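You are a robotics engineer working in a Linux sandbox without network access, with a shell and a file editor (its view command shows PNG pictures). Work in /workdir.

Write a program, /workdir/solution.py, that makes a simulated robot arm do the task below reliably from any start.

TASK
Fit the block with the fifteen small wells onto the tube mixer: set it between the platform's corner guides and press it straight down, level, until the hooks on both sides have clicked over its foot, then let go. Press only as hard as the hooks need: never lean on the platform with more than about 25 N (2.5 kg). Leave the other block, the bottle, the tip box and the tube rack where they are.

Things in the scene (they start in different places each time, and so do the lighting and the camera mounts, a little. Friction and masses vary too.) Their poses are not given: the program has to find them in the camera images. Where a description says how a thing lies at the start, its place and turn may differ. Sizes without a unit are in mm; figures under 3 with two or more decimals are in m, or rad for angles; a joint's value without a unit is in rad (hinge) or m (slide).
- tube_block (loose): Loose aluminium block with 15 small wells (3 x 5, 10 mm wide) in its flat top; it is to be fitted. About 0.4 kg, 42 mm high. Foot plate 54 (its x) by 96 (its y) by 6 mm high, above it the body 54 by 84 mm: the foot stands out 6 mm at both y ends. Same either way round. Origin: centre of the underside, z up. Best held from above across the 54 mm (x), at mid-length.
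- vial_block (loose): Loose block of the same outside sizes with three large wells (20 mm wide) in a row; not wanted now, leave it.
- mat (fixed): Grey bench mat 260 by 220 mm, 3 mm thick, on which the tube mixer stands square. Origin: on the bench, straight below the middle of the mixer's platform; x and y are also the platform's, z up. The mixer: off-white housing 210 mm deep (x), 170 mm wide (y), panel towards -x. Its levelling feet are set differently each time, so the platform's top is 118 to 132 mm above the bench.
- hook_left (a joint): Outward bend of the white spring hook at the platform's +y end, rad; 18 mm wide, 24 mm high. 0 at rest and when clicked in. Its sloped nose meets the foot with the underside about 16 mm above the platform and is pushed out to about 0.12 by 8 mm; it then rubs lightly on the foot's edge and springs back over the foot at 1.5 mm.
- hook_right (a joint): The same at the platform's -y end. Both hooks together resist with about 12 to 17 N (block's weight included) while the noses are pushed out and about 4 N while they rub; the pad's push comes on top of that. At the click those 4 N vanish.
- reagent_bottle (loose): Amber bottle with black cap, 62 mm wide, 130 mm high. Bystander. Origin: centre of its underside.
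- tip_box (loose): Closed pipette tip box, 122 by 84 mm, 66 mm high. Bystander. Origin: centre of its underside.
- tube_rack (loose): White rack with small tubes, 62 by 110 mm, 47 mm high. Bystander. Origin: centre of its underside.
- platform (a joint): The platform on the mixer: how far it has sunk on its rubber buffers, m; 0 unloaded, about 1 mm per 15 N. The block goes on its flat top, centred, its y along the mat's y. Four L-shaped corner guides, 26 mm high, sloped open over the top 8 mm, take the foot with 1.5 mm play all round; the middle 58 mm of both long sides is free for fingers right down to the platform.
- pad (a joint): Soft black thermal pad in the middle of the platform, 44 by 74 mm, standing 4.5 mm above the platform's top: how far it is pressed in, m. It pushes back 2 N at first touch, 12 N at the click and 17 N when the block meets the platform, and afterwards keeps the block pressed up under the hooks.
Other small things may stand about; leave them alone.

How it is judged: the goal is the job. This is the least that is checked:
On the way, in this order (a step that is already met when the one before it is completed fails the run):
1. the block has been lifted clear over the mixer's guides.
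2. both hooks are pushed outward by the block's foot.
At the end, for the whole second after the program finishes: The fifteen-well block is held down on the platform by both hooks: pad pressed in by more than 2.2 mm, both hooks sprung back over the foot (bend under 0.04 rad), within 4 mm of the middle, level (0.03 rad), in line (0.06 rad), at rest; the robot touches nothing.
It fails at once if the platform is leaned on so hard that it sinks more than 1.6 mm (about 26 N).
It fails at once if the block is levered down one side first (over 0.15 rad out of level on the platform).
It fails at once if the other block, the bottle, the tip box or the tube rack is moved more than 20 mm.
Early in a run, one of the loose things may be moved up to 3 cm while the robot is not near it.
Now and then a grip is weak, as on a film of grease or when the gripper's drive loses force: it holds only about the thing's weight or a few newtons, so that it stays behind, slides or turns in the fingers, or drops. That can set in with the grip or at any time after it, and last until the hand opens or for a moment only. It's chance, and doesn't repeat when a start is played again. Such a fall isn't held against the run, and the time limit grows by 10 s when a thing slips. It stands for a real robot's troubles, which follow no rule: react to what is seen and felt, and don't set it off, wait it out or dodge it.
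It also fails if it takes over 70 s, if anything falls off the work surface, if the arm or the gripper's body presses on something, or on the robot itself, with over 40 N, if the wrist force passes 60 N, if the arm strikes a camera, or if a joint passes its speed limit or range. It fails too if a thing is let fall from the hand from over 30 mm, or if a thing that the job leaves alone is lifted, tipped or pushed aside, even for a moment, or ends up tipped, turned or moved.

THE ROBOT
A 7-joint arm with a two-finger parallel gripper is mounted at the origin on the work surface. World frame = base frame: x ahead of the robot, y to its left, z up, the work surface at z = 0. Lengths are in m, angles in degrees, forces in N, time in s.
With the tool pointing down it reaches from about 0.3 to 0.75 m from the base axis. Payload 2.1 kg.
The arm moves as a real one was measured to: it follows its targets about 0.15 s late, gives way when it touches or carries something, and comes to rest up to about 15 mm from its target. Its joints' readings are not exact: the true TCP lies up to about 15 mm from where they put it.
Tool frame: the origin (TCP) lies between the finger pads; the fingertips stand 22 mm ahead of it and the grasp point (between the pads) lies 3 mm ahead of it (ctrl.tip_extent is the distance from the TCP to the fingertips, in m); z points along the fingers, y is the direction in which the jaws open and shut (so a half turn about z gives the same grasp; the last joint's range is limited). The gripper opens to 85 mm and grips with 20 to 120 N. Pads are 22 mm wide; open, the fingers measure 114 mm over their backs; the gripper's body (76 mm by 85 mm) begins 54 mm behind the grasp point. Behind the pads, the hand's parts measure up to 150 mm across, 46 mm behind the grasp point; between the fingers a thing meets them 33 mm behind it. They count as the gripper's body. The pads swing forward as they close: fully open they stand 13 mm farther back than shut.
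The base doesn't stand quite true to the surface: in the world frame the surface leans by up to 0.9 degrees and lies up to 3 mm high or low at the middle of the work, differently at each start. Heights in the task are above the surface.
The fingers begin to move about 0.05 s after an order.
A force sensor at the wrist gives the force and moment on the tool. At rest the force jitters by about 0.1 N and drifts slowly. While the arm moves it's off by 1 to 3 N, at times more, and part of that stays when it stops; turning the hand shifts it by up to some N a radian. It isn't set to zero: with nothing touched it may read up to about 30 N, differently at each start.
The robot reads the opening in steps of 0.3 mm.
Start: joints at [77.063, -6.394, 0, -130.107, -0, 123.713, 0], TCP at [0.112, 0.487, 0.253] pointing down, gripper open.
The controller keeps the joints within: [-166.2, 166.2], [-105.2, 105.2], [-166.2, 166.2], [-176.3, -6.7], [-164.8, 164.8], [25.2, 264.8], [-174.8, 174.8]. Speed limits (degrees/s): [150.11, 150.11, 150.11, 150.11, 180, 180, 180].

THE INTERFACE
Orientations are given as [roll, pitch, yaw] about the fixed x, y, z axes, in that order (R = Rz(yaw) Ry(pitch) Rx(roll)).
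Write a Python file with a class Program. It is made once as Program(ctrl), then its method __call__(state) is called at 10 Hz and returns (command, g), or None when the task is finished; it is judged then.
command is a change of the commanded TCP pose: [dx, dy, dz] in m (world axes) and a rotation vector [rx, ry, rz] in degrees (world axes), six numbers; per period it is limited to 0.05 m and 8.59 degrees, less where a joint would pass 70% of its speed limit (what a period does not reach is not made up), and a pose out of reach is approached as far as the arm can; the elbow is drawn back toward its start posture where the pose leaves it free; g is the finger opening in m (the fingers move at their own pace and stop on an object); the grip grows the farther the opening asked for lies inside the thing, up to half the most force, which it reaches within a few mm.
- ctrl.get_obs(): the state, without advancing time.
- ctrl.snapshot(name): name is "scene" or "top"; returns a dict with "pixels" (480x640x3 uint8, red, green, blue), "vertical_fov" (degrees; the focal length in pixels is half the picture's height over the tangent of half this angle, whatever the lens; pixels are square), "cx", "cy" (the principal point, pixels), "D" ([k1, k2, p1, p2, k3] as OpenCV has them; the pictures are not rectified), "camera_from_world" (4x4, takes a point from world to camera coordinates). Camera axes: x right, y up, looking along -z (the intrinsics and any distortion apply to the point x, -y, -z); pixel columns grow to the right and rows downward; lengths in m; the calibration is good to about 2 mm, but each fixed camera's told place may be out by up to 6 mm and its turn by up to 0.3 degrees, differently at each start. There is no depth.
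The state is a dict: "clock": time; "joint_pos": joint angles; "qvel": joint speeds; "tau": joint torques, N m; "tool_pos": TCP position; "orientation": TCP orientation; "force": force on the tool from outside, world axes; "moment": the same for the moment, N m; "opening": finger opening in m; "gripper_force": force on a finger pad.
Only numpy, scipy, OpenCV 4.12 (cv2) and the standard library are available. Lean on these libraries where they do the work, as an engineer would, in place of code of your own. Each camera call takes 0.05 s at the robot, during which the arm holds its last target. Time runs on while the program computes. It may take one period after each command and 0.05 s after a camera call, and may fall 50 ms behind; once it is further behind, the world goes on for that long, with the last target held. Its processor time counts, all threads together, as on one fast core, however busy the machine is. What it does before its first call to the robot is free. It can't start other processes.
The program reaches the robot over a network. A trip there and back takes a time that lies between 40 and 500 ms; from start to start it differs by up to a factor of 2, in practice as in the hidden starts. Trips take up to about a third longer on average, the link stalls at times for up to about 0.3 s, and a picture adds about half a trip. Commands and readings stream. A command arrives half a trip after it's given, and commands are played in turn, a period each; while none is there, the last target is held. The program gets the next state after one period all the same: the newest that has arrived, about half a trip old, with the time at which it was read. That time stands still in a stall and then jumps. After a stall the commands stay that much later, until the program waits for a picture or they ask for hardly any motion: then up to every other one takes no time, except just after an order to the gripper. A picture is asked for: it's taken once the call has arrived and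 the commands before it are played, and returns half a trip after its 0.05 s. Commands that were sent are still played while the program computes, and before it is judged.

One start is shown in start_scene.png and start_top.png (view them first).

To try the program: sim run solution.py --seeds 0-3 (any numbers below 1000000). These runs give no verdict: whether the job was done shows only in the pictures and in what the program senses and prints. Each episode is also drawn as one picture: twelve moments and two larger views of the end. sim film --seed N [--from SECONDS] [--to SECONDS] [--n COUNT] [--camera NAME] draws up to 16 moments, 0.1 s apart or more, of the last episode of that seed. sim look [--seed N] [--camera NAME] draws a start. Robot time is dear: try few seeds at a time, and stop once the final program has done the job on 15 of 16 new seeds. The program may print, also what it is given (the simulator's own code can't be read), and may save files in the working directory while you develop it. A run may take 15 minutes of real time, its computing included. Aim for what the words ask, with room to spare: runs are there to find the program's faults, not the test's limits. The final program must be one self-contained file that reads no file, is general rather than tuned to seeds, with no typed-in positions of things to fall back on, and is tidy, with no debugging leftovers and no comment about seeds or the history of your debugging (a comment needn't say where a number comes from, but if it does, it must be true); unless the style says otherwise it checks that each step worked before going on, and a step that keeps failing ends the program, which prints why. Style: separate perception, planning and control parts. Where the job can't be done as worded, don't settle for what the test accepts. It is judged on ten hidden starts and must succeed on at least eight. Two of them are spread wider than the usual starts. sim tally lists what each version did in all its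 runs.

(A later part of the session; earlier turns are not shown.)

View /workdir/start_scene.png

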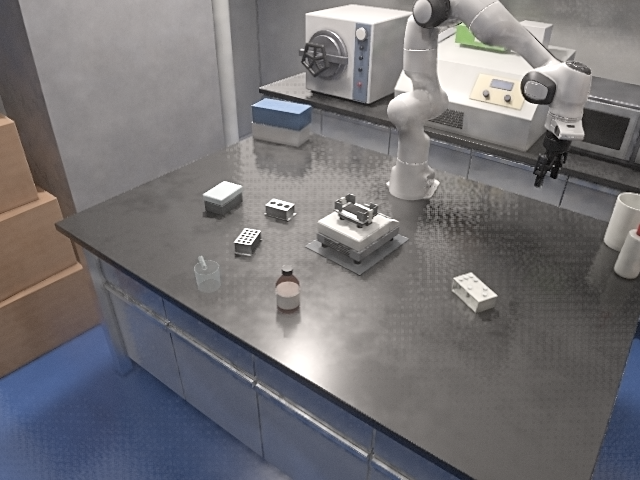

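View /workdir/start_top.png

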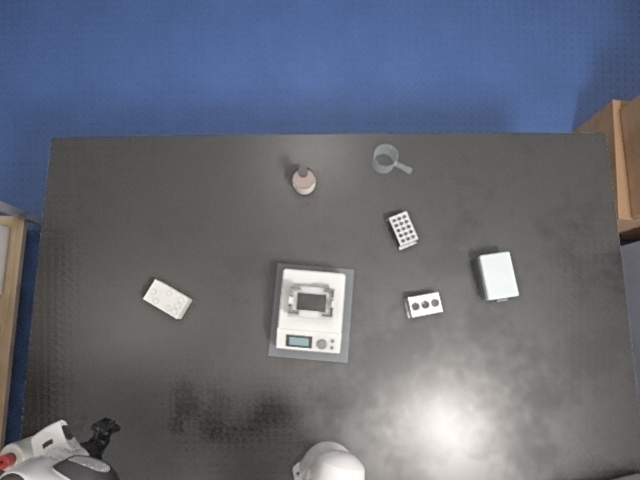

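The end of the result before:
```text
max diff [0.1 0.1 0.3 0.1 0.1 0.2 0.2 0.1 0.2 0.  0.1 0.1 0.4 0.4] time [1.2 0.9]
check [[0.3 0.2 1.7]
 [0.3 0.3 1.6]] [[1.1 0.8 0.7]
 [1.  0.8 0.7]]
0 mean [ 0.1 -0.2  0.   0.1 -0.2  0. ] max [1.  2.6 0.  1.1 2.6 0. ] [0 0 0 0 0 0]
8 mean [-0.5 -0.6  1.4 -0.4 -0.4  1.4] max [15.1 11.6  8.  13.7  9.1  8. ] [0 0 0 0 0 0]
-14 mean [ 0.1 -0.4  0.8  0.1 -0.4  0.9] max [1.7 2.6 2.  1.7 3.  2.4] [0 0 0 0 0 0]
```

```bash
cd /workdir && wc -l solution.py && sed -n 1,560p solution.py
```

```bash
cd /workdir && sed -n 560,1100p solution.py
```

```text
1115 solution.py
"""Fit the fifteen-well block onto the tube mixer.

Perception  fits small 3D models of the blocks, the mixer and the wrist cap to the pictures.
Planning    chooses the viewing pose, the grasp and the hand's turn, and tracks the seat's place.
Control     moves the soft, sticky arm under position and force feedback.
Program     strings the steps together, checks each one and retries those that fail.

Lengths are in m and angles in rad, except in the shape models, which are drawn in mm.
"""
from collections import deque
from dataclasses import dataclass

import cv2
import numpy as np
from scipy.optimize import least_squares
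from scipy.spatial.transform import Rotation

cv2.setNumThreads(1)

UP = np.array([0.0, 0.0, 1.0])
PERIOD = 0.1

BLOCK_WIDTH = 0.054
BLOCK_HEIGHT = 0.042
BLOCK_WEIGHT = 3.9
PLATFORM_HEIGHT = 0.125
GUIDE_HEIGHT = 0.026
CLICK_HEIGHT = 0.0015
FINGER_THICKNESS = 0.0145
FINGERTIP_REACH = 0.019     # ahead of the TCP, with the block between the pads
WRIST_TO_TCP = 0.2584       # the force sensor's moments are about the wrist centre


class StepFailed(Exception):
    """A step did not have its intended effect."""


@dataclass
class Pose:
    p: np.ndarray
    r: Rotation

    def __mul__(self, other):
        return Pose(self.apply(other.p), self.r * other.r)

    def apply(self, points):
        return self.r.apply(points) + self.p

    def inv(self):
        return Pose(-self.r.inv().apply(self.p), self.r.inv())

    def shifted(self, offset):
        return Pose(self.p + offset, self.r)

    @property
    def yaw(self):
        x = self.r.apply([1, 0, 0])
        return np.arctan2(x[1], x[0])


def about(axis, angle):
    return Rotation.from_euler(axis, angle)


def unit(v):
    return v / np.linalg.norm(v)


def wrap(angle):
    return (angle + np.pi) % (2 * np.pi) - np.pi


# ======================================== Perception ========================================

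class View:
    """A grey picture with its calibration."""

    def __init__(self, shot):
        self.grey = cv2.cvtColor(shot["pixels"], cv2.COLOR_RGB2GRAY).astype(np.float32)
        self.focal = self.grey.shape[0] / 2 / np.tan(np.radians(shot["vertical_fov"]) / 2)
        self.intrinsic = np.array([[self.focal, 0, shot["cx"]], [0, self.focal, shot["cy"]], [0, 0, 1]])
        self.lens = np.asarray(shot["D"], float)
        extrinsic = np.diag([1.0, -1, -1, 1]) @ shot["camera_from_world"]
        self.rot = extrinsic[:3, :3]
        self.eye = -self.rot.T @ extrinsic[:3, 3]

    def shift(self, offset):
        """Correct the camera's told place by `offset`."""
        self.eye = self.eye + offset

    def project(self, points):
        """Pixel coordinates of an array of world points."""
        local = (points.reshape(-1, 3) - self.eye) @ self.rot.T
        pixels, _ = cv2.projectPoints(local, np.zeros(3), np.zeros(3), self.intrinsic, self.lens)
        return pixels.reshape(*points.shape[:-1], 2)

    def across(self, point):
        """Two unit vectors square to the line of sight: the picture's right and down."""
        ray = unit(point - self.eye)
        right = unit(np.cross(self.rot[1], ray))
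        return np.array([right, np.cross(ray, right)])

    def crop(self, window):
        x, y, w, h = window
        return cv2.getRectSubPix(self.grey, (w, h), (x + (w - 1) / 2, y + (h - 1) / 2))


# A shape is a list of convex parts (layer, faces), painted by rising layer and then from far to
# near. A face is (name, corners); faces of the same name share one unknown grey level, and those
# named IGNORED mark what is left out of the comparison.
IGNORED = ("ignored", 0)


def rectangle(x0, x1, y0, y1, z):
    (x0, x1), (y0, y1) = sorted((x0, x1)), sorted((y0, y1))
    return np.array([[x0, y0, z], [x1, y0, z], [x1, y1, z], [x0, y1, z]], float)


def circle(x, y, radius, z, corners=12):
    a = np.arange(corners) * 2 * np.pi / corners
    return np.c_[x + radius * np.cos(a), y + radius * np.sin(a), np.full(corners, z)]


def prism(name, layer, low, high, plain=False):
    n = len(low)
    faces = [high] + [np.array([low[i], low[(i + 1) % n], high[(i + 1) % n], high[i]])
                      for i in range(n)]
    return layer, [((name, 0 if plain else i), face) for i, face in enumerate(faces)]


def box(name, layer, x0, x1, y0, y1, z0, z1, plain=False):
    return prism(name, layer, rectangle(x0, x1, y0, y1, z0), rectangle(x0, x1, y0, y1, z1), plain)


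def decal(name, layer, corners):
    return layer, [(name, corners)]


WELL_PITCH = 15.4
SMALL_WELLS = [(WELL_PITCH * i, WELL_PITCH * j, 5) for i in range(-1, 2) for j in range(-2, 3)]
LARGE_WELLS = [(0, 26 * j, 10) for j in range(-1, 2)]


def block_shape(wells=SMALL_WELLS):
    parts = [box("foot", 10, -27, 27, -48, 48, 0, 6), box("body", 11, -27, 27, -42, 42, 6, 42)]
    return parts + [decal("well", 12, circle(x, y, r, 42)) for x, y, r in wells]


def sunken_block_shape():
    """A block whose lower half may be hidden by the guides."""
    layer, faces = box("ignored", 13, -27, 27, -42, 42, 0, 20, True)
    return block_shape()[1:] + [(layer, faces[1:])]


def finger_shape(eye, tip):
    """The fingers on the block's sides, with their tips at height `tip`."""
    parts = [box("ignored", 8, -60, 20, -21, 21, 42, 110, True)]
    for s in (-1, 1):
        layer = 13 if s * eye[0] > 27 else 9
        parts += [box("finger", layer, s * 27, s * 35, -11, 11, tip, tip + 38, True),
                  prism("ignored", layer + 0.5, rectangle(s * 27, s * 45, -16, 16, tip + 34),
                        rectangle(s * 10, s * 70, -16, 16, tip + 90), True)]
    return parts


def mixer_shape(eye):
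    """The mixer about the middle of its platform's top; undocumented sizes are from pictures."""
    def on_panel(corners):
        corners[:, 2] = -33 + (corners[:, 0] + 81) * 0.45
        return corners

    parts = [prism("panel", 0, rectangle(-124, -81, -83, 83, -53),
                   on_panel(rectangle(-124, -81, -83, 83, 0))),
             decal("bezel", 0.3, on_panel(rectangle(-121.6, -96, -17, 48.4, 0))),
             decal("display", 0.6, on_panel(rectangle(-117, -100.5, -10, 41, 0))),
             box("housing", 1, -81, 84.3, -83, 83, -39.5, -33),
             box("carrier", 2.5, -27, 27, -46.7, 46.7, -25.5, -5.2),
             box("plate", 3, -38.5, 38.5, -56.5, 56.5, -5.2, 0),
             box("pad", 5, -22, 22, -37, 37, 0, 4.5)]
    for b in (-1, 1):
        end = 15 if b * eye[1] > 50 else 4
        for a in (-1, 1):
            side = 15 if a * eye[0] > 28 else 4
            long_leg = (a * 28.5, a * 34, b * 29.5, b * 55)
            short_leg = (a * 14.3, a * 34, b * 49.5, b * 55)
            parts += [prism("rubber", 2, circle(a * 20, b * 34, 8.7, -33),
                            circle(a * 20, b * 34, 8.7, -25), True),
                      box("guide", side, *long_leg, 0, 18),
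                      box("guide", end, *short_leg, 0, 18),
                      prism(("side slope", a), side, rectangle(*long_leg, 18),
                            rectangle(a * 33.3, a * 34.1, b * 29.5, b * 55.1, 26)),
                      prism(("end slope", b), end, rectangle(*short_leg, 18),
                            rectangle(a * 14.3, a * 34.1, b * 54.3, b * 55.1, 26))]
        parts += [box("hook", end, -9, 9, b * 48, b * 56, -2.6 if end == 15 else 0, 8.7),
                  prism(("nose", b), end, rectangle(-9, 9, b * 44.8, b * 56, 8.7),
                        rectangle(-9, 9, b * 52, b * 56, 24))]
        if end == 15:
            parts.append(box("rubber", 7, -10, 10, b * 48, b * 56, -15, -2.6, True))
    return parts


def wrist_shape():
    """The white wrist and its slanted dark cap, in the frame given by `wrist_pose`."""
    def slanted(radius):
        corners = circle(0, 0, radius, 65, 24)
        corners[:, 2] -= 0.22 * corners[:, 0]
        return corners

    neck = rectangle(-130, -10, -34, 34, 63)
    neck[[0, 3], 2] = 40
    return [prism("wrist", 0, rectangle(-130, -10, -44, 44, -20), neck, True),
            prism("wrist", 0, circle(0, 0, 44.7, -40, 24), circle(0, 0, 44.7, 28, 24), True),
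            prism("wrist", 0, circle(0, 0, 44.7, 28, 24), slanted(35.1), True),
            decal("cap", 1, slanted(33.8))]


def wrist_pose(tool, last_joint):
    """Frame below the wrist's cap, z away from the hand and x outwards; offset as seen in trials."""
    wrist = tool * Pose(-UP * WRIST_TO_TCP, about("z", -last_joint) * about("x", np.pi))
    return wrist.shifted(wrist.r.apply([0.0048, -0.0066, 0.005]))


def band_pass(image, blur=0.7, spread=2.5):
    return cv2.GaussianBlur(image, (5, 5), blur) - cv2.GaussianBlur(image, (13, 13), spread)


def leftover(signal, part):
    """Energy of each column of `signal` that the same column of `part` cannot account for."""
    return (signal ** 2).sum(0) - (signal * part).sum(0) ** 2 / ((part ** 2).sum(0) + 1e-6)


class Match:
    """Compares a shape with a picture; the grey levels of its faces are solved by least squares.

    Both are band-pass filtered, so that shading and shadows count for little. `backdrop` is an
    earlier view from the same camera that shows what lies behind the shape.
    """
    FINE = 4        # samples per pixel each way
    SPREAD = 2.5    # coarsest detail compared, in pixels

    def __init__(self, view, shape, pose, extent=None, backdrop=None):
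        self.view, self.backdrop = view, backdrop
        eye = pose.inv().apply(view.eye) * 1000
        parts = shape(eye)
        parts.sort(key=lambda part: (part[0], -np.linalg.norm(part[1][0][1].mean(0) - eye)))
        faces = [face for _, part in parts for face in part]
        a, b, c = np.array([corners[:3] for _, corners in faces]).transpose(1, 0, 2)
        facing = np.einsum("ij,ij->i", np.cross(b - a, c - b), eye - a) > 0
        faces = [face for face, seen in zip(faces, facing) if seen]
        names = {}
        self.labels = [names.setdefault(name, len(names) + 1) for name, _ in faces]
        self.count = len(names) + 1
        self.names = list(names)
        self.ignored = names.get(IGNORED)
        self.corners = np.vstack([corners for _, corners in faces]) / 1000
        self.cuts = np.cumsum([len(corners) for _, corners in faces])[:-1]
        self.extent = self.corners if extent is None else extent / 1000
        self.frame(pose)

    def frame(self, pose):
        """Put the compared window round the shape at `pose`."""
        pixels = self.view.project(pose.apply(self.extent)).astype(np.float32)
        x, y, w, h = cv2.boundingRect(pixels)
        self.window = (x - 3, y - 3, w + 6, h + 6)
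        rows, cols = np.indices(((h + 6) * self.FINE, (w + 6) * self.FINE)) // self.FINE
        self.bins = (rows * (w + 6) + cols) * self.count
        self.mask = np.float32(1)
        if self.ignored:
            hidden = cv2.erode(self.coverage(pose)[..., self.ignored], np.ones((3, 3)))
            self.mask = 1 - cv2.GaussianBlur(hidden, (3, 3), 0).reshape(-1, 1)
        self.target = self.band(self.view.crop(self.window))[:, 0]

    def band(self, image, blur=0.7):
        """One column of filtered and masked pixels for each channel of `image`."""
        return band_pass(image, blur, self.SPREAD).reshape(image.shape[0] * image.shape[1], -1) * self.mask

    def coverage(self, pose):
        """Share of each pixel covered by each face; channel 0 is what is left uncovered."""
        x, y, w, h = self.window
        fine = (self.view.project(pose.apply(self.corners)) - (x, y) + 0.5) * self.FINE - 0.5
        labels = np.zeros(self.bins.shape, np.uint8)
        for label, corners in zip(self.labels, np.split(np.int32(np.round(fine * 16)), self.cuts)):
            cv2.fillConvexPoly(labels, corners, label, cv2.LINE_8, 4)
        counts = np.bincount((self.bins + labels).ravel(), minlength=w * h * self.count)
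        return counts.reshape(h, w, -1).astype(np.float32) / self.FINE ** 2

    def layers(self, pose):
        layers = self.coverage(pose)
        if self.backdrop is not None:
            layers = np.dstack([layers, layers[..., 0] * self.backdrop.crop(self.window) / 100])
        return layers

    def residual(self, pose):
        basis = self.band(self.layers(pose), 0.8).astype(float)
        return (self.target - basis @ self.levels(basis)) / self.target.std()

    def levels(self, basis):
        return np.linalg.solve(basis.T @ basis + 1e-3 * np.eye(basis.shape[1]), basis.T @ self.target)

    def score(self, pose):
        """Share of the detail not already in the backdrop that the shape explains."""
        detail = self.target @ self.target
        if self.backdrop is not None:
            detail = leftover(self.target, self.band(self.backdrop.crop(self.window))[:, 0])
        return 1 - np.sum(self.residual(pose) ** 2) * self.target.var() / detail

    def gains(self, cover, shifted):
        """How well the shape fits at each shift; `shifted` gives a view's pixels at all of them."""
        basis = self.band(cover, 0.8)
        solver = np.linalg.solve(basis.T @ basis + 1e-3 * np.eye(self.count, dtype="f4"), basis.T)
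        targets = shifted(self.view)
        rest = targets - basis @ (solver @ targets)
        if self.backdrop is None:
            return 1 - (rest ** 2).sum(0) / (targets ** 2).sum(0)
        behind = shifted(self.backdrop, cover[..., 0])
        return (leftover(targets, shifted(self.backdrop))
                - leftover(rest, behind - basis @ (solver @ behind)))

    def search(self, pose, reach):
        """The best pose among whole-pixel shifts of up to `reach` (right, down), and its gain."""
        self.frame(pose)
        pixel = np.linalg.norm(pose.p - self.view.eye) / self.view.focal
        nu, nv = np.ceil(np.array(reach) / pixel).astype(int)
        shifts = [(u, v) for u in range(-nu, nu + 1) for v in range(-nv, nv + 1)]
        x, y, w, h = self.window

        def shifted(view, weight=1):
            return np.array([self.band(view.crop((x + u, y + v, w, h)) * weight)[:, 0]
                             for u, v in shifts]).T

        gains = self.gains(self.coverage(pose), shifted)
        offset = np.array(shifts[np.argmax(gains)]) * pixel @ self.view.across(pose.p)
        return pose.shifted(offset), gains.max()

    def refine(self, pose, axes=(), rounds=6):
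        """Robust fit over the shifts across the line of sight and the turns about `axes`."""
        steps = [np.r_[v * 0.0008, 0, 0, 0] for v in self.view.across(pose.p)]
        steps = np.array(steps + [np.r_[0, 0, 0, np.asarray(axis) * 0.015] for axis in axes])

        def moved(x):
            step = x @ steps
            return Pose(pose.p + step[:3], pose.r * Rotation.from_rotvec(step[3:]))

        def residual(x):
            return self.residual(moved(x))

        def slopes(x):  # over whole steps, because the shape is rasterised
            return np.array([residual(x + d) - residual(x - d) for d in np.eye(len(x))]).T / 2

        self.frame(pose)
        return moved(least_squares(residual, np.zeros(len(steps)), slopes, loss="soft_l1",
                                   f_scale=0.5, x_scale=3.0, ftol=1e-4, max_nfev=rounds).x)


class GuidedMatch(Match):
    """A match against a backdrop, with the faces' grey levels kept near their usual values.

    It is for things seen amid the arm's own clutter, whose edges would otherwise stand in for them.
    """
    SPREAD = 1.6
    GREYS = {("body", 0): 165, ("foot", 0): 180, "body": 90, "foot": 115, "well": 100,
             "finger": 55, "ignored": 55, "wrist": 215, "cap": 85}
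    SHADE = 0.85    # of the backdrop, under the arm

    def usual(self):
        greys = [self.GREYS.get(name) or self.GREYS[name[0]] for name in self.names]
        return np.array([0, *greys, 100 * self.SHADE], np.float32)

    def levels(self, basis):
        expected = basis @ self.usual()
        start = self.usual() * np.clip(expected @ self.target / (expected @ expected), 0.5, 2)
        return start + np.linalg.solve(basis.T @ basis + 3 * np.eye(len(start)),
                                       basis.T @ (self.target - basis @ start))

    def gains(self, cover, shifted):
        targets = shifted(self.view)
        expected = (self.band(cover @ self.usual()[:-1], 0.8)
                    + self.SHADE * shifted(self.backdrop, cover[..., 0]))
        exposure = np.clip((expected * targets).sum(0) / (expected ** 2).sum(0), 0.5, 2)
        return (leftover(targets, shifted(self.backdrop))
                - ((targets - exposure * expected) ** 2).sum(0))


def scan(view, height, shape, greys, half_size, turn, sift):
    """Template search for a shape's top face over the arm's reach, in the plane z = `height`.

    `sift` filters both the picture and the template. Returns the correlation and the pose.
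    """
    cell = 0.0025
    xs, ys = np.arange(0.2, 0.85, cell), np.arange(-0.6, 0.6, cell)
    grid = np.stack(np.meshgrid(xs, ys, [height], indexing="ij"), -1)[:, :, 0]
    plan = cv2.remap(view.grey, view.project(grid).astype(np.float32), None, cv2.INTER_LINEAR)
    plan = sift(plan)
    n = int(half_size / cell)
    best = (-1, None)
    for yaw in np.arange(-turn / 2, turn / 2, np.radians(6)):
        fine = np.full((8 * n + 4, 8 * n + 4), 80, np.uint8)
        for _, faces in sorted(shape, key=lambda part: part[0]):
            name, corners = faces[0]
            if name in greys:
                spots = about("z", yaw).apply(corners)[:, 1::-1] * 0.004 / cell + 4 * n + 1.5
                cv2.fillConvexPoly(fine, np.int32(np.round(spots)), greys[name])
        template = cv2.resize(fine.astype(np.float32), None, None, 0.25, 0.25, cv2.INTER_AREA)
        scores = cv2.matchTemplate(plan, sift(template), cv2.TM_CCOEFF_NORMED)
        _, score, _, (col, row) = cv2.minMaxLoc(scores)
        if score > best[0]:
            best = (score, Pose(grid[row + n, col + n], about("z", yaw)))
    return best


def at_height(view, pose, height):
    """`pose` slid along the line of sight to the given height."""
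    ray = pose.p - view.eye
    return pose.shifted(ray * (height - pose.p[2]) / ray[2])


def triangulate(top, scene, from_top, from_side):
    """`from_top` slid along the top camera's ray to the height at which the scene camera sees it."""
    down = scene.across(from_side.p)[1]
    ray = top.eye - from_top.p
    return from_top.shifted(ray * (down @ (from_side.p - from_top.p)) / (down @ ray))


def find_block(top, wells=SMALL_WELLS, floors=(0.0,)):
    """Pose of an upright block, taken to stand at the best fitting of `floors`; or None."""
    shape = block_shape(wells)
    greys = {("body", 0): 220, "well": 80}
    score, pose = max((scan(top, floor + BLOCK_HEIGHT, shape, greys, 0.045, np.pi, band_pass)
                       for floor in floors), key=lambda found: found[0])
    if score < 0.58:
        return None
    pose = pose.shifted(-BLOCK_HEIGHT * UP)
    floor = pose.p[2]
    match = Match(top, lambda eye: shape, pose)
    pose = match.refine(pose, [UP])
    # The wells repeat, so the search may have ended a row or a column off.
    rivals = [pose.shifted(pose.r.apply([i, j, 0]) * WELL_PITCH / 1000)
              for i, j in ((0, 0), (-1, 0), (1, 0), (0, -1), (0, 1))]
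    pose = match.refine(max(rivals, key=match.score), [UP])
    return at_height(top, pose, floor)


def find_platform(top):
    """Pose of the platform's top, taken to lie at its usual height."""
    greys = {("housing", 0): 235, ("panel", 0): 225, "bezel": 110, ("pad", 0): 60, ("guide", 0): 140}
    _, pose = scan(top, PLATFORM_HEIGHT, mixer_shape(UP * 1000), greys, 0.11, 2 * np.pi,
                   lambda image: cv2.blur(image, (3, 3)))
    match = Match(top, mixer_shape, pose)
    pose = match.refine(match.search(pose, (0.015, 0.015))[0], [UP], 8)
    if match.score(pose) < 0.3:
        raise StepFailed("the mixer is not to be seen from above")
    return at_height(top, pose, PLATFORM_HEIGHT)


def find_platform_from_side(scene, guess):
    extent = np.vstack([rectangle(-42, 42, -60, 60, z) for z in (-25, 26)])
    match = Match(scene, mixer_shape, guess, extent)
    pose = match.refine(match.search(guess, (0.024, 0.03))[0])
    if match.score(pose) < 0.3:
        raise StepFailed("the mixer is not to be seen from the side")
    return pose


def camera_offset(scene, blocks, platform_offset):
    """Shift of the scene camera that makes it agree with the top camera on the standing blocks."""
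    offsets = []
    for block, wells in blocks:
        guess = block.shifted(-platform_offset)
        match = Match(scene, lambda eye: block_shape(wells), guess)
        pose = match.refine(match.search(guess, (0.006, 0.012))[0])
        if match.score(pose) > 0.45:
            across = scene.across(pose.p)
            offsets.append(across.T @ across @ (block.p - pose.p))
    return np.mean(offsets, 0) if offsets else platform_offset


def find_block_on_mixer(top, scene, backdrop, block):
    """Height and tilt of a block that the top camera has found above the bench."""
    match = Match(scene, lambda eye: sunken_block_shape(), block, backdrop=backdrop)
    tried = []
    for height in (0.095, 0.135):
        guess = at_height(top, block, height)
        pose = match.refine(match.search(guess, (0.009, 0.024))[0])
        tried.append((match.score(pose), pose))
    pose = max(tried, key=lambda found: found[0])[1]
    tilted = match.refine(pose, np.eye(3)[:2], 14)
    if (pose.r.inv() * tilted.r).magnitude() > np.radians(4):
        face = Pose(UP * BLOCK_HEIGHT, Rotation.identity())
        block = Pose((block * face).p, tilted.r) * face.inv()
        pose = tilted
    return triangulate(top, scene, block, pose)


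def find_wrist(view, backdrop, wrist):
    """Pose of the wrist, but for its distance from the camera; None if it is not seen."""
    extent = np.vstack([circle(0, 0, 38, z) for z in (58, 72)])
    match = GuidedMatch(view, lambda eye: wrist_shape(), wrist, extent, backdrop)
    pose = match.refine(match.search(wrist, (0.028, 0.028))[0])
    return pose if match.score(pose) > 0.22 else None


def track_block(before, after, block, wells):
    """A standing block's new pose from two scene pictures; None if they leave it in doubt."""
    corners = np.vstack([rectangle(-0.027, 0.027, -0.042, 0.042, z) for z in (0, BLOCK_HEIGHT)])
    x, y, w, h = cv2.boundingRect(before.project(block.apply(corners)).astype(np.float32))
    n = 14
    old, new = (band_pass(view.crop((x - n, y - n, w + 2 * n, h + 2 * n))) for view in (before, after))
    scores = cv2.matchTemplate(new, old[n:-n, n:-n], cv2.TM_CCOEFF_NORMED)
    _, best, _, peak = cv2.minMaxLoc(scores)
    if best < 0.4:
        return None
    if peak == (n, n):
        return block

    pixel = np.linalg.norm(block.p - after.eye) / after.focal
    shift = (np.array(peak) - n) * pixel @ after.across(block.p)
    guess = at_height(after, block.shifted(shift), block.p[2])
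    match = Match(after, lambda eye: block_shape(wells), guess)
    pose = at_height(after, match.refine(guess, [UP], 8), block.p[2])
    if (match.score(pose) < 0.45 or np.linalg.norm(pose.p - guess.p) > 0.006
            or abs(wrap(pose.yaw - block.yaw)) > 0.06):
        return None
    return Pose(pose.p, block.r)


def find_held_block(scene, backdrop, guess, tip, reach):
    """Pose of the block between the fingers, but for its distance from the camera.

    A turn between the pads is reported only if it stands out from the fit's noise.
    """
    extent = np.vstack([rectangle(-27, 27, -48, 48, z) for z in (0, 42)])
    match = GuidedMatch(scene, lambda eye: block_shape() + finger_shape(eye, tip * 1000), guess,
                        extent, backdrop)
    half_pixel = np.linalg.norm(guess.p - scene.eye) / scene.focal / 2
    phases = np.array([(0, 0), (1, 1), (0, 1), (1, 0)]) @ scene.across(guess.p) * half_pixel

    def search(turns, count):
        return max((match.search(Pose(guess.p + phase, guess.r * about("x", turn)), reach)
                    for turn in turns for phase in phases[:count]), key=lambda found: found[1])

    start, gain = search([0], 4)
    pose = match.refine(start)
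    if match.score(pose) < 0.35:
        turned, turned_gain = search([-0.36, -0.18, 0.18, 0.36], 2)
        start = turned if turned_gain > 1.2 * gain else start
    level = match.score(pose)
    turned = match.refine(start, [(1, 0, 0)], 12)
    if (guess.r.inv() * turned.r).magnitude() > np.radians(3.5) and match.score(turned) > level + 0.03:
        return turned
    return pose if level > 0.1 else None


# ========================================= Planning =========================================

TRAVEL_HEIGHT = 0.25    # of the TCP above the bench
HOVER_HEIGHT = 0.12     # of the TCP above the block's underside, clear of the scene camera's view
GRASP_HEIGHT = 0.032    # of the TCP above the block's underside
SIGHT_HEIGHT = 0.058    # of the block's underside above the platform
WIDE_OPENING = 0.077
RELEASE_OPENING = 0.07
```

```text
RELEASE_OPENING = 0.07
GRIP_OPENING = 0.04


def pointing_down(yaw):
    return about("z", yaw) * about("x", np.pi)


def hand_turn(thing, preferred):
    """Hand yaw with the jaws across the thing's x: nearest `preferred` within the wrist's range."""
    bearing = np.arctan2(thing.p[1], thing.p[0])
    options = [bearing + wrap(thing.yaw + s * np.pi / 2 - bearing) for s in (-1, 1)]
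    options = [yaw for yaw in options if abs(yaw - bearing) < np.radians(135)]
    return min(options, key=lambda yaw: abs(yaw - preferred))


def hand_on(block, yaw, height):
    """The hand at about `yaw`, square to the block and `height` above its underside."""
    return block * Pose(UP * height, pointing_down(np.sign(wrap(yaw - block.yaw)) * np.pi / 2))


def square_hold(depth):
    """The block in the tool's frame, gripped square with its underside `depth` ahead of the TCP."""
    return Pose(UP * depth, pointing_down(np.pi / 2).inv())


def viewing_pose(platform, hand):
    """`hand` swung about the base, past the mixer, so that the arm hides nothing."""
    bearing = np.arctan2(platform.p[1], platform.p[0]) + 0.55
    twist = wrap(hand.yaw - np.arctan2(hand.p[1], hand.p[0]))
    return Pose(about("z", bearing).apply([0.48, 0, TRAVEL_HEIGHT]), pointing_down(bearing + twist))


def finger_gaps(block, neighbour):
    """Free room beside the block where the fingers go, on its -x and its +x side."""
    if neighbour is None:
        return np.ones(2)
    outline = rectangle(-0.027, 0.027, -0.042, 0.042, 0)
    outline = np.linspace(outline, np.roll(outline, 1, 0), 40).reshape(-1, 3)
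    points = (block.inv() * neighbour).apply(outline)
    xs = points[np.abs(points[:, 1]) < 0.022, 0]
    return np.array([np.abs(xs[xs * s > 0]).min(initial=1.0) for s in (-1, 1)]) - BLOCK_WIDTH / 2


def grasp_opening(gaps):
    """The widest opening that leaves a finger as much room outside as inside."""
    return float(np.clip(BLOCK_WIDTH + gaps.min() - FINGER_THICKNESS, 0.063, WIDE_OPENING))


class Seat:
    """Kalman estimate of where the joints' readings will put the block when it is on the platform.

    It takes up the errors of the cameras, of the joints and of the block's place in the hand.
    """

    def __init__(self, pose):
        self.pose = pose
        axes = pose.r.as_matrix()
        self.cov = axes @ np.diag([0.003, 0.004, 0.0025]) ** 2 @ axes.T

    def doubt(self, sideways, height):
        self.cov = self.cov + np.diag([sideways, sideways, height]) ** 2

    def update(self, directions, point, noise):
        """Take in that `point` gives the seat's place along the rows of `directions`."""
        surprise = directions @ (point - self.pose.p)
        noise = np.eye(len(directions)) * noise ** 2
        if surprise @ np.linalg.solve(directions @ self.cov @ directions.T + noise, surprise) > 12:
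            self.doubt(0.002, 0.012)    # most likely the block has slid between the pads
        gain = self.cov @ directions.T @ np.linalg.inv(directions @ self.cov @ directions.T + noise)
        self.pose = self.pose.shifted(gain @ surprise)
        self.cov = self.cov - gain @ directions @ self.cov


# ========================================== Control ==========================================

RIM_FORCE = 5.0         # N on the platform, the block's weight included
HOME_FORCE = 17.5
PRESS_FORCE = 20.0
TUG_FORCE = 6.0


def dead_band(value, width):
    return value - np.clip(value, -width, width)


class Arm:
    """Motion primitives, as generators that yield one command per period.

    The commanded pose is `goal` plus `bias`, an integral term that takes up sag and friction.
    """
    LAG = 4
    GAIN = 0.16
    LEVEL = np.array([1, 1, 0, 1, 1, 1])    # integral action on all but the height

    def __init__(self, state):
        self.wrenches = deque(maxlen=4)
        self.read(state)
        self.goal = self.sent = self.pose
        self.goals = deque([self.goal] * self.LAG, maxlen=self.LAG)
        self.bias = np.zeros(6)
        self.zero = np.zeros(6)
        self.jaws = state["opening"]

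    def read(self, state):
        self.state = state
        self.pose = Pose(np.array(state["tool_pos"]),
                         Rotation.from_euler("xyz", state["orientation"], degrees=True))
        self.wrenches.append(np.r_[state["force"], state["moment"]])

    @property
    def wrench(self):
        return self.wrenches[-1] - self.zero

    @property
    def holding(self):
        return abs(self.state["opening"] - BLOCK_WIDTH) < 0.005 and self.jaws == GRIP_OPENING

    def moment_about(self, point):
        wrist = self.pose.apply([0, 0, -WRIST_TO_TCP])
        return self.wrench[3:] + np.cross(wrist - point, self.wrench[:3])

    def contact_near(self, point):
        """Where, at the height of `point`, the upward force acts."""
        return point + np.cross(UP, self.moment_about(point)) / self.wrench[2]

    def halt(self):
        """Take the push off a hand that has met something on the way down."""
        self.goal = Pose(np.r_[self.goal.p[:2], self.pose.p[2] + 0.005], self.goal.r)

    def tare(self):
        self.zero = np.mean(self.wrenches, 0)

    def error(self, goal):
        return np.r_[goal.p - self.pose.p, (goal.r * self.pose.r.inv()).as_rotvec()]

    def step(self, gain=0.0):
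        """One period's command; `gain` (one per axis, or one for all) weights the integral term."""
        error = np.clip(self.error(self.goals[0]), *np.outer([-1, 1], [0.008] * 3 + [0.04] * 3))
        self.bias += self.GAIN * np.asarray(gain) * error
        self.goals.append(self.goal)
        target = Pose(self.goal.p + self.bias[:3], Rotation.from_rotvec(self.bias[3:]) * self.goal.r)
        command = np.r_[target.p - self.sent.p, (target.r * self.sent.r.inv()).as_rotvec(degrees=True)]
        self.sent = target
        return command, self.jaws

    def wait(self, seconds, gain=0.0):
        for _ in range(round(seconds / PERIOD)):
            yield self.step(gain)

    def move(self, goal, speed=0.3, gain=0.0):
        """A smooth move round the base; the hand turns the way that keeps its last joint in range."""
        def polar(pose):
            bearing = np.arctan2(pose.p[1], pose.p[0])
            return np.array([np.hypot(*pose.p[:2]), bearing, pose.p[2],
                             bearing + wrap(pose.yaw - bearing)])

        start, end = polar(self.goal), polar(goal)
        tilts = [(pointing_down(pose.yaw).inv() * pose.r).as_rotvec() for pose in (self.goal, goal)]
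        change = end - start
        seconds = max(np.linalg.norm(change[:3] * [1, max(start[0], end[0]), 1]) / speed,
                      abs(change[3] - change[1]) / 1.1, abs(change[1]) / 0.8,
                      np.linalg.norm(tilts[1] - tilts[0]) / 0.3, 0.4)
        for t in np.linspace(0, 1, int(np.ceil(seconds / PERIOD)) + 1)[1:]:
            share = t * t * (3 - 2 * t)
            radius, bearing, z, yaw = start + share * change
            tilt = Rotation.from_rotvec(tilts[0] + share * (tilts[1] - tilts[0]))
            self.goal = Pose(np.array([radius * np.cos(bearing), radius * np.sin(bearing), z]),
                             pointing_down(yaw) * tilt)
            yield self.step(gain)

    def lower(self, height, speed, limit, gate=0.0):
        """Go down to `height`, slowing above `gate` until the hand is in line.

        On meeting more than `limit` newtons it stops and returns the point at which they act.
        """
        for _ in range(100):
            if self.wrench[2] > limit:
                self.halt()
                return self.contact_near(self.pose.apply([0, 0, FINGERTIP_REACH]))
            if self.pose.p[2] < height + 0.003:
                break
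            astray = np.linalg.norm(self.error(self.goal)[:2]) > 0.0025
            pace = 0.008 if astray and 0 < self.pose.p[2] - gate < 0.025 else speed
            self.goal = self.goal.shifted(-UP * np.clip(self.goal.p[2] - height, 0, pace * PERIOD))
            yield self.step(1 if self.goals[0].p[2] < height + 1e-6 else self.LEVEL)
        return None

    def rise(self, height):
        """Go straight up, slowly at first. The bias was wound up for going down, so it is dropped."""
        self.bias[:] = 0
        for stage, speed in ((min(self.pose.p[2] + 0.045, height), 0.06), (height, 0.2)):
            if stage > self.goal.p[2] + 0.002:
                yield from self.move(Pose(np.r_[self.goal.p[:2], stage], self.goal.r), speed)

    def press(self, seat, hold, extra):
        """Feed the held block down into `seat`, giving way sideways, until the force tells an end.

        Returns "home", "rim" (stopped on the guides), "slid" (the hand went on without the block)
        or "stuck".
        """
        along = seat.r.apply([1, 0, 0])
        askew = (seat.r * (self.goal.r * hold.r).inv()).as_rotvec()
        firm = 0
        for _ in range(150):
            block = self.pose * hold
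            height = block.p[2] - seat.p[2]
            force, moment = self.wrench[:3], self.moment_about(block.p)
            pressed = force[2] > HOME_FORCE + extra
            firm += pressed
            if height < -0.009:
                return "slid"
            if height > 0.019 and force[2] > RIM_FORCE:
                return "rim"
            # Lying flat on the pad at this force, both ends are below the height of the click.
            flat = abs(moment @ along) < (0.012 + 0.0006 * firm) * force[2]
            if firm >= 2 and pressed and height < 0.0045 and flat:
                return "home"
            if firm > 25:
                break

            lack = PRESS_FORCE + extra - force[2]
            speed = np.clip(lack * (0.0011 if lack > 0 else 0.004), -0.02, 0.012)
            clearance = height - GUIDE_HEIGHT
            if clearance > 0.016 and force[2] < 2:
                speed = 0.02
            elif clearance > 0.002 and np.linalg.norm(self.error(self.goal)[:2]) > 0.002:
                speed = min(speed, 0.005)
            elif -0.007 < clearance < 0.005:
                speed = min(speed, 0.008)
            sideways = np.r_[dead_band(force[:2], 0.7), 0]
            self.bias[:3] += 0.0012 * sideways * PERIOD
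            self.goal = self.goal.shifted((0.0005 * sideways - speed * UP) * PERIOD)
            yielding = np.array([0.12, 0.12, 0.2]) * [height < 0.007, height < 0.007, 1]
            righting = np.clip(askew, -0.005, 0.005)
            askew = askew - righting
            turn = Rotation.from_rotvec(righting + yielding * dead_band(moment, 0.08) * PERIOD)
            self.goal = Pose(block.p + turn.apply(self.goal.p - block.p), turn * self.goal.r)
            yield self.step(self.LEVEL)
        return "stuck"

    def unload(self, force, travel):
        """Wind the push back to `force`; returns False if the hand rises by `travel` before that."""
        start = self.pose.p[2]
        self.goal = self.goal.shifted(UP * np.clip(0.5 * (start - self.goal.p[2]), 0, 0.012))
        for _ in range(45):
            yield self.step()
            if self.pose.p[2] > start + travel:
                break
            if self.wrench[2] < force:
                return True
            speed = min(0.0014 * (self.wrench[2] - force + 3), 0.02)
            self.goal = self.goal.shifted(UP * speed * PERIOD)
        return False

    def set_jaws(self, opening):
        """Move the fingers and wait until they have stopped."""
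        self.jaws = opening
        yield from self.wait(0.5)
        for _ in range(10):
            before = self.state["opening"], self.state["clock"]
            yield self.step()
            if abs(self.state["opening"] - before[0]) < 0.0005 and self.state["clock"] > before[1]:
                return

    def carrying(self, motion):
        """Run `motion`, breaking it off if the block leaves the fingers."""
        try:
            while self.holding:
                yield next(motion)
        except StopIteration as end:
            return end.value
        raise StepFailed("the block has slipped out of the hand")


# ========================================== Program ==========================================

class Program:
    TRIES = 4

    def __init__(self, ctrl):
        self.ctrl = ctrl
        self.arm = None
        self.steps = self.run()
        self.scene_offset = np.zeros(3)     # correction to the scene camera's place
        self.nudge = np.zeros(3)            # correction to the grasp, learnt from bumps
        self.top = self.scene = None        # the first pictures, kept as backdrops
        self.platform = None                # triangulated
        self.platform_from_side = None      # as the scene camera sees it
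        self.neighbour = None               # the other block
        self.hand_error = np.zeros(3)       # seen place of the hand less its reading
        self.hold = None                    # the block in the tool's frame
        self.seat = None
        self.pick_place = None              # the hand's pose when it took the block from the bench

    def __call__(self, state):
        if self.arm is None:
            self.arm = Arm(state)
        self.arm.read(state)
        return next(self.steps, None)

    def note(self, text):
        print(f"{self.arm.state['clock']:5.1f} s: {text}")

    def look(self, name):
        view = View(self.ctrl.snapshot(name))
        if name == "scene":
            view.shift(self.scene_offset)
        self.arm.read(self.ctrl.get_obs())
        return view

    def run(self):
        try:
            block = self.survey()
        except StepFailed as failure:
            self.note(f"giving up: {failure}")
            return
        for attempt in range(self.TRIES):
            try:
                if attempt > 0:
                    block = self.locate()
                block = yield from self.pick(block, attempt == 0)
                yield from self.fit(block)
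                yield from self.stand_back()
                self.check()
                self.note("the block is fitted")
                return
            except StepFailed as failure:
                self.note(failure)
                yield from self.stand_back()
        self.note(f"giving up after {self.TRIES} tries")

    def survey(self):
        """Find the mixer and the blocks, and bring the two cameras into agreement."""
        self.scene, self.top = self.look("scene"), self.look("top")
        block, self.neighbour = find_block(self.top), find_block(self.top, LARGE_WELLS)
        if block is None:
            raise StepFailed("the fifteen-well block is not to be seen")
        from_top = find_platform(self.top)
        from_side = find_platform_from_side(self.scene, from_top)
        blocks = [pair for pair in ((block, SMALL_WELLS), (self.neighbour, LARGE_WELLS)) if pair[0]]
        self.scene_offset = camera_offset(self.scene, blocks, from_top.p - from_side.p)
        self.scene.shift(self.scene_offset)
        from_side = from_side.shifted(self.scene_offset)
        self.platform = triangulate(self.top, self.scene, from_top, from_side)
        across = self.scene.across(from_side.p)
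        self.platform_from_side = self.platform.shifted(
            across.T @ across @ (from_side.p - self.platform.p))
        return block

    def locate(self):
        """The block's pose, on the bench or on the mixer."""
        top = self.look("top")
        block = find_block(top, floors=(0.0, PLATFORM_HEIGHT))
        if block is None:
            raise StepFailed("no upright fifteen-well block is to be seen")
        if block.p[2] > BLOCK_HEIGHT:
            return find_block_on_mixer(top, self.look("scene"), self.scene, block)
        self.neighbour = find_block(top, LARGE_WELLS) or self.neighbour
        return block

    def measure_hand(self, scene=None):
        """Update the hand's error from the wrist cap; its height too if `scene` is given."""
        top = self.look("top")
        wrist = wrist_pose(self.arm.pose, np.radians(self.arm.state["joint_pos"][6]))
        guess = wrist.shifted(self.hand_error)
        seen = find_wrist(top, self.top, guess)
        if seen is None:
            return
        from_side = scene and find_wrist(scene, self.scene, seen)
        if from_side:
            seen = triangulate(top, scene, seen, from_side)
        self.hand_error = seen.p - wrist.p

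    def follow_moves(self, block, scene):
        """The block's present pose, should either block have been moved since the first pictures."""
        block = track_block(self.scene, scene, block, SMALL_WELLS)
        if block is None:
            raise StepFailed("the block is not where it was")
        if self.neighbour and np.linalg.norm(self.neighbour.p - block.p) < 0.16:
            moved = track_block(self.scene, scene, self.neighbour, LARGE_WELLS)
            self.neighbour = moved or self.neighbour
        return block

    def pick(self, block, first):
        """Grip the block, and return the pose it had."""
        arm = self.arm
        yaw = hand_turn(block, self.platform.yaw + np.pi / 2)
        on_bench = block.p[2] < BLOCK_HEIGHT
        arm.jaws = WIDE_OPENING
        hover = hand_on(block, yaw, HOVER_HEIGHT)
        yield from arm.move(Pose(np.r_[hover.p[:2], max(TRAVEL_HEIGHT, hover.p[2])], hover.r), 0.35)
        yield from arm.move(hover, 0.15)
        yield from arm.wait(0.5)
        scene = self.look("scene")
        self.measure_hand(scene)
        if first:
            block = self.follow_moves(block, scene)
        gaps = finger_gaps(block, self.neighbour if on_bench else None)
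        arm.jaws = grasp_opening(gaps)

        target = block.shifted(self.nudge - self.hand_error)
        grasp = hand_on(target, yaw, GRASP_HEIGHT)
        arm.tare()
        yield from arm.move(grasp.shifted(UP * 0.075), 0.06)
        yield from arm.wait(0.2)
        contact = yield from arm.lower(grasp.p[2], 0.03 if on_bench else 0.02, 4.5,
                                       gate=grasp.p[2] + BLOCK_HEIGHT - 0.012)
        if contact is not None:
            side = int(target.inv().apply(contact)[0] > 0)
            outwards = block.r.apply([2 * side - 1, 0, 0])
            if arm.pose.p[2] < grasp.p[2] + 0.012:
                self.nudge += UP * 0.012
            else:
                self.nudge += outwards * (-0.004 if gaps[side] < 0.045 else 0.006)
            raise StepFailed("a finger met something on the way down")
        yield from arm.set_jaws(GRIP_OPENING)
        if not arm.holding:
            raise StepFailed("the fingers did not close on the block")
        depth = target.inv().apply(arm.pose.p)[2] + self.nudge[2]
        self.hold = square_hold(depth)
        if on_bench:
            self.pick_place = arm.goal
        self.note("gripped")
        return block

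    def over_seat(self, height):
        return self.seat.pose.shifted(UP * height) * self.hold.inv()

    def sight(self, reach):
        """Correct the seat from a picture of the held block; returns whether the block was seen."""
        scene = self.look("scene")
        guess = (self.arm.pose * self.hold).shifted(self.platform_from_side.p - self.seat.pose.p)
        tip = self.hold.inv().p[2] - FINGERTIP_REACH
        found = find_held_block(scene, self.scene, guess, tip, reach)
        if found is None:
            self.note("the block is not to be made out in the hand")
            return False
        turn = self.hold.r * guess.r.inv() * found.r * self.hold.r.inv()
        self.hold = Pose(np.zeros(3), turn) * self.hold
        if (self.hold.r * square_hold(0).r.inv()).magnitude() > np.radians(25):
            raise StepFailed("the block has turned too far in the hand")
        held = self.arm.pose * self.hold
        self.seat.update(scene.across(found.p), held.p - (found.p - self.platform_from_side.p), 0.0009)
        return True

    def aim(self):
        """Sight the block over the platform, and again after levelling it if it has turned."""
        before = self.hold
        seen = self.sight((0.018, 0.03))
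        if (before.r.inv() * self.hold.r).magnitude() > 0.01:
            self.note("the block has turned in the hand; levelling it")
            yield from self.arm.move(self.over_seat(SIGHT_HEIGHT), 0.05)
            yield from self.arm.wait(0.8, Arm.LEVEL)
            self.seat.doubt(0.003, 0.003)
            seen = self.sight((0.012, 0.012))
        return seen

    def line_up(self):
        """Bring the block over the platform and measure from there where the seat is."""
        arm = self.arm
        yield from arm.rise(max(TRAVEL_HEIGHT, arm.pose.p[2] + 0.06))
        heading = about("z", hand_turn(self.platform, arm.goal.yaw) - np.pi / 2)
        self.seat = Seat(Pose(self.platform.p - self.hand_error, heading))
        yield from arm.move(self.over_seat(SIGHT_HEIGHT + 0.03), 0.25)
        yield from arm.move(self.over_seat(SIGHT_HEIGHT), 0.05)
        yield from arm.wait(0.4)
        self.measure_hand()
        self.seat = Seat(Pose(self.platform.p - self.hand_error, heading))
        yield from self.aim()
        yield from arm.move(self.over_seat(SIGHT_HEIGHT - 0.006), 0.03)
        arm.tare()

    def line_up_from_rim(self, by_feel):
        """Lift the block off the guides and aim anew; the touch has given their height.

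        With `by_feel` it also makes sure of a step away from the guide that was met.
        """
        arm = self.arm
        held = arm.pose * self.hold
        contact = held.inv().apply(arm.contact_near(held.p))
        away = held.r.apply(-np.sign(dead_band(contact, np.array([0.012, 0.024, 1]))))
        self.seat.doubt(0.005, 0.003)
        self.seat.update(UP[None], held.p - UP * (GUIDE_HEIGHT - 0.002), 0.002)
        arm.halt()
        yield from arm.rise(self.over_seat(SIGHT_HEIGHT).p[2])
        yield from arm.wait(0.4)
        seen = yield from self.aim()
        if by_feel and not seen:
            raise StepFailed("the block can be neither seen nor felt into the guides")
        if (by_feel or not seen) and away.any():
            away = unit(away)
            self.seat.pose = self.seat.pose.shifted(
                away * max(0.005 - away @ (self.seat.pose.p - held.p), 0))
        yield from arm.move(self.over_seat(SIGHT_HEIGHT - 0.006), 0.03)
        arm.tare()

    def fit(self, block):
        """Press home the block, which was gripped at `block`, carrying it over first if need be."""
        arm = self.arm
        offset = self.platform.inv().apply(block.p)
        if np.hypot(*offset[:2]) < 0.012 and offset[2] < 0.02:
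            held = arm.pose * self.hold     # it stands between the guides, perhaps under one hook
            self.seat = Seat(Pose(held.p - UP * offset[2], about("z", held.yaw)))
            arm.zero[2] -= BLOCK_WEIGHT
        else:
            yield from arm.carrying(self.line_up())
        rims, extra = 0, 0.0
        for _ in range(self.TRIES + 1):
            outcome = yield from arm.carrying(arm.press(self.seat.pose, self.hold, extra))
            self.note(f"the press ended '{outcome}' at {arm.wrench[2]:.1f} N")
            if outcome == "rim":
                yield from arm.carrying(self.line_up_from_rim(by_feel=rims > 0))
                rims += 1
            elif outcome != "home":
                yield from arm.unload(2 * BLOCK_WEIGHT, 0.005)
                yield from arm.set_jaws(RELEASE_OPENING)
                raise StepFailed("the block needs a fresh grip")
            elif (yield from self.hooks_hold()):
                yield from arm.set_jaws(RELEASE_OPENING)
                return
            else:
                extra = 1.5
        raise StepFailed("the block would not go home")

    def hooks_hold(self):
        """Tug gently: under the hooks the block can rise only by its play and the buffers' spring."""
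        arm = self.arm
        start = arm.pose.p[2]
        held = yield from arm.carrying(arm.unload(-TUG_FORCE, 0.0055))
        self.note(f"the tug raised the hand by {1000 * (arm.pose.p[2] - start):.1f} mm: "
                  f"the hooks {'hold' if held else 'are in doubt'}")
        arm.goal = Pose(np.r_[arm.goal.p[:2], arm.pose.p[2]], arm.goal.r)
        return held

    def stand_back(self):
        """Put down what is held, and clear the cameras' view of the blocks and the mixer."""
        arm = self.arm
        if arm.holding:
            yield from arm.rise(TRAVEL_HEIGHT)
            yield from arm.move(Pose(np.r_[self.pick_place.p[:2], TRAVEL_HEIGHT], self.pick_place.r), 0.25)
```

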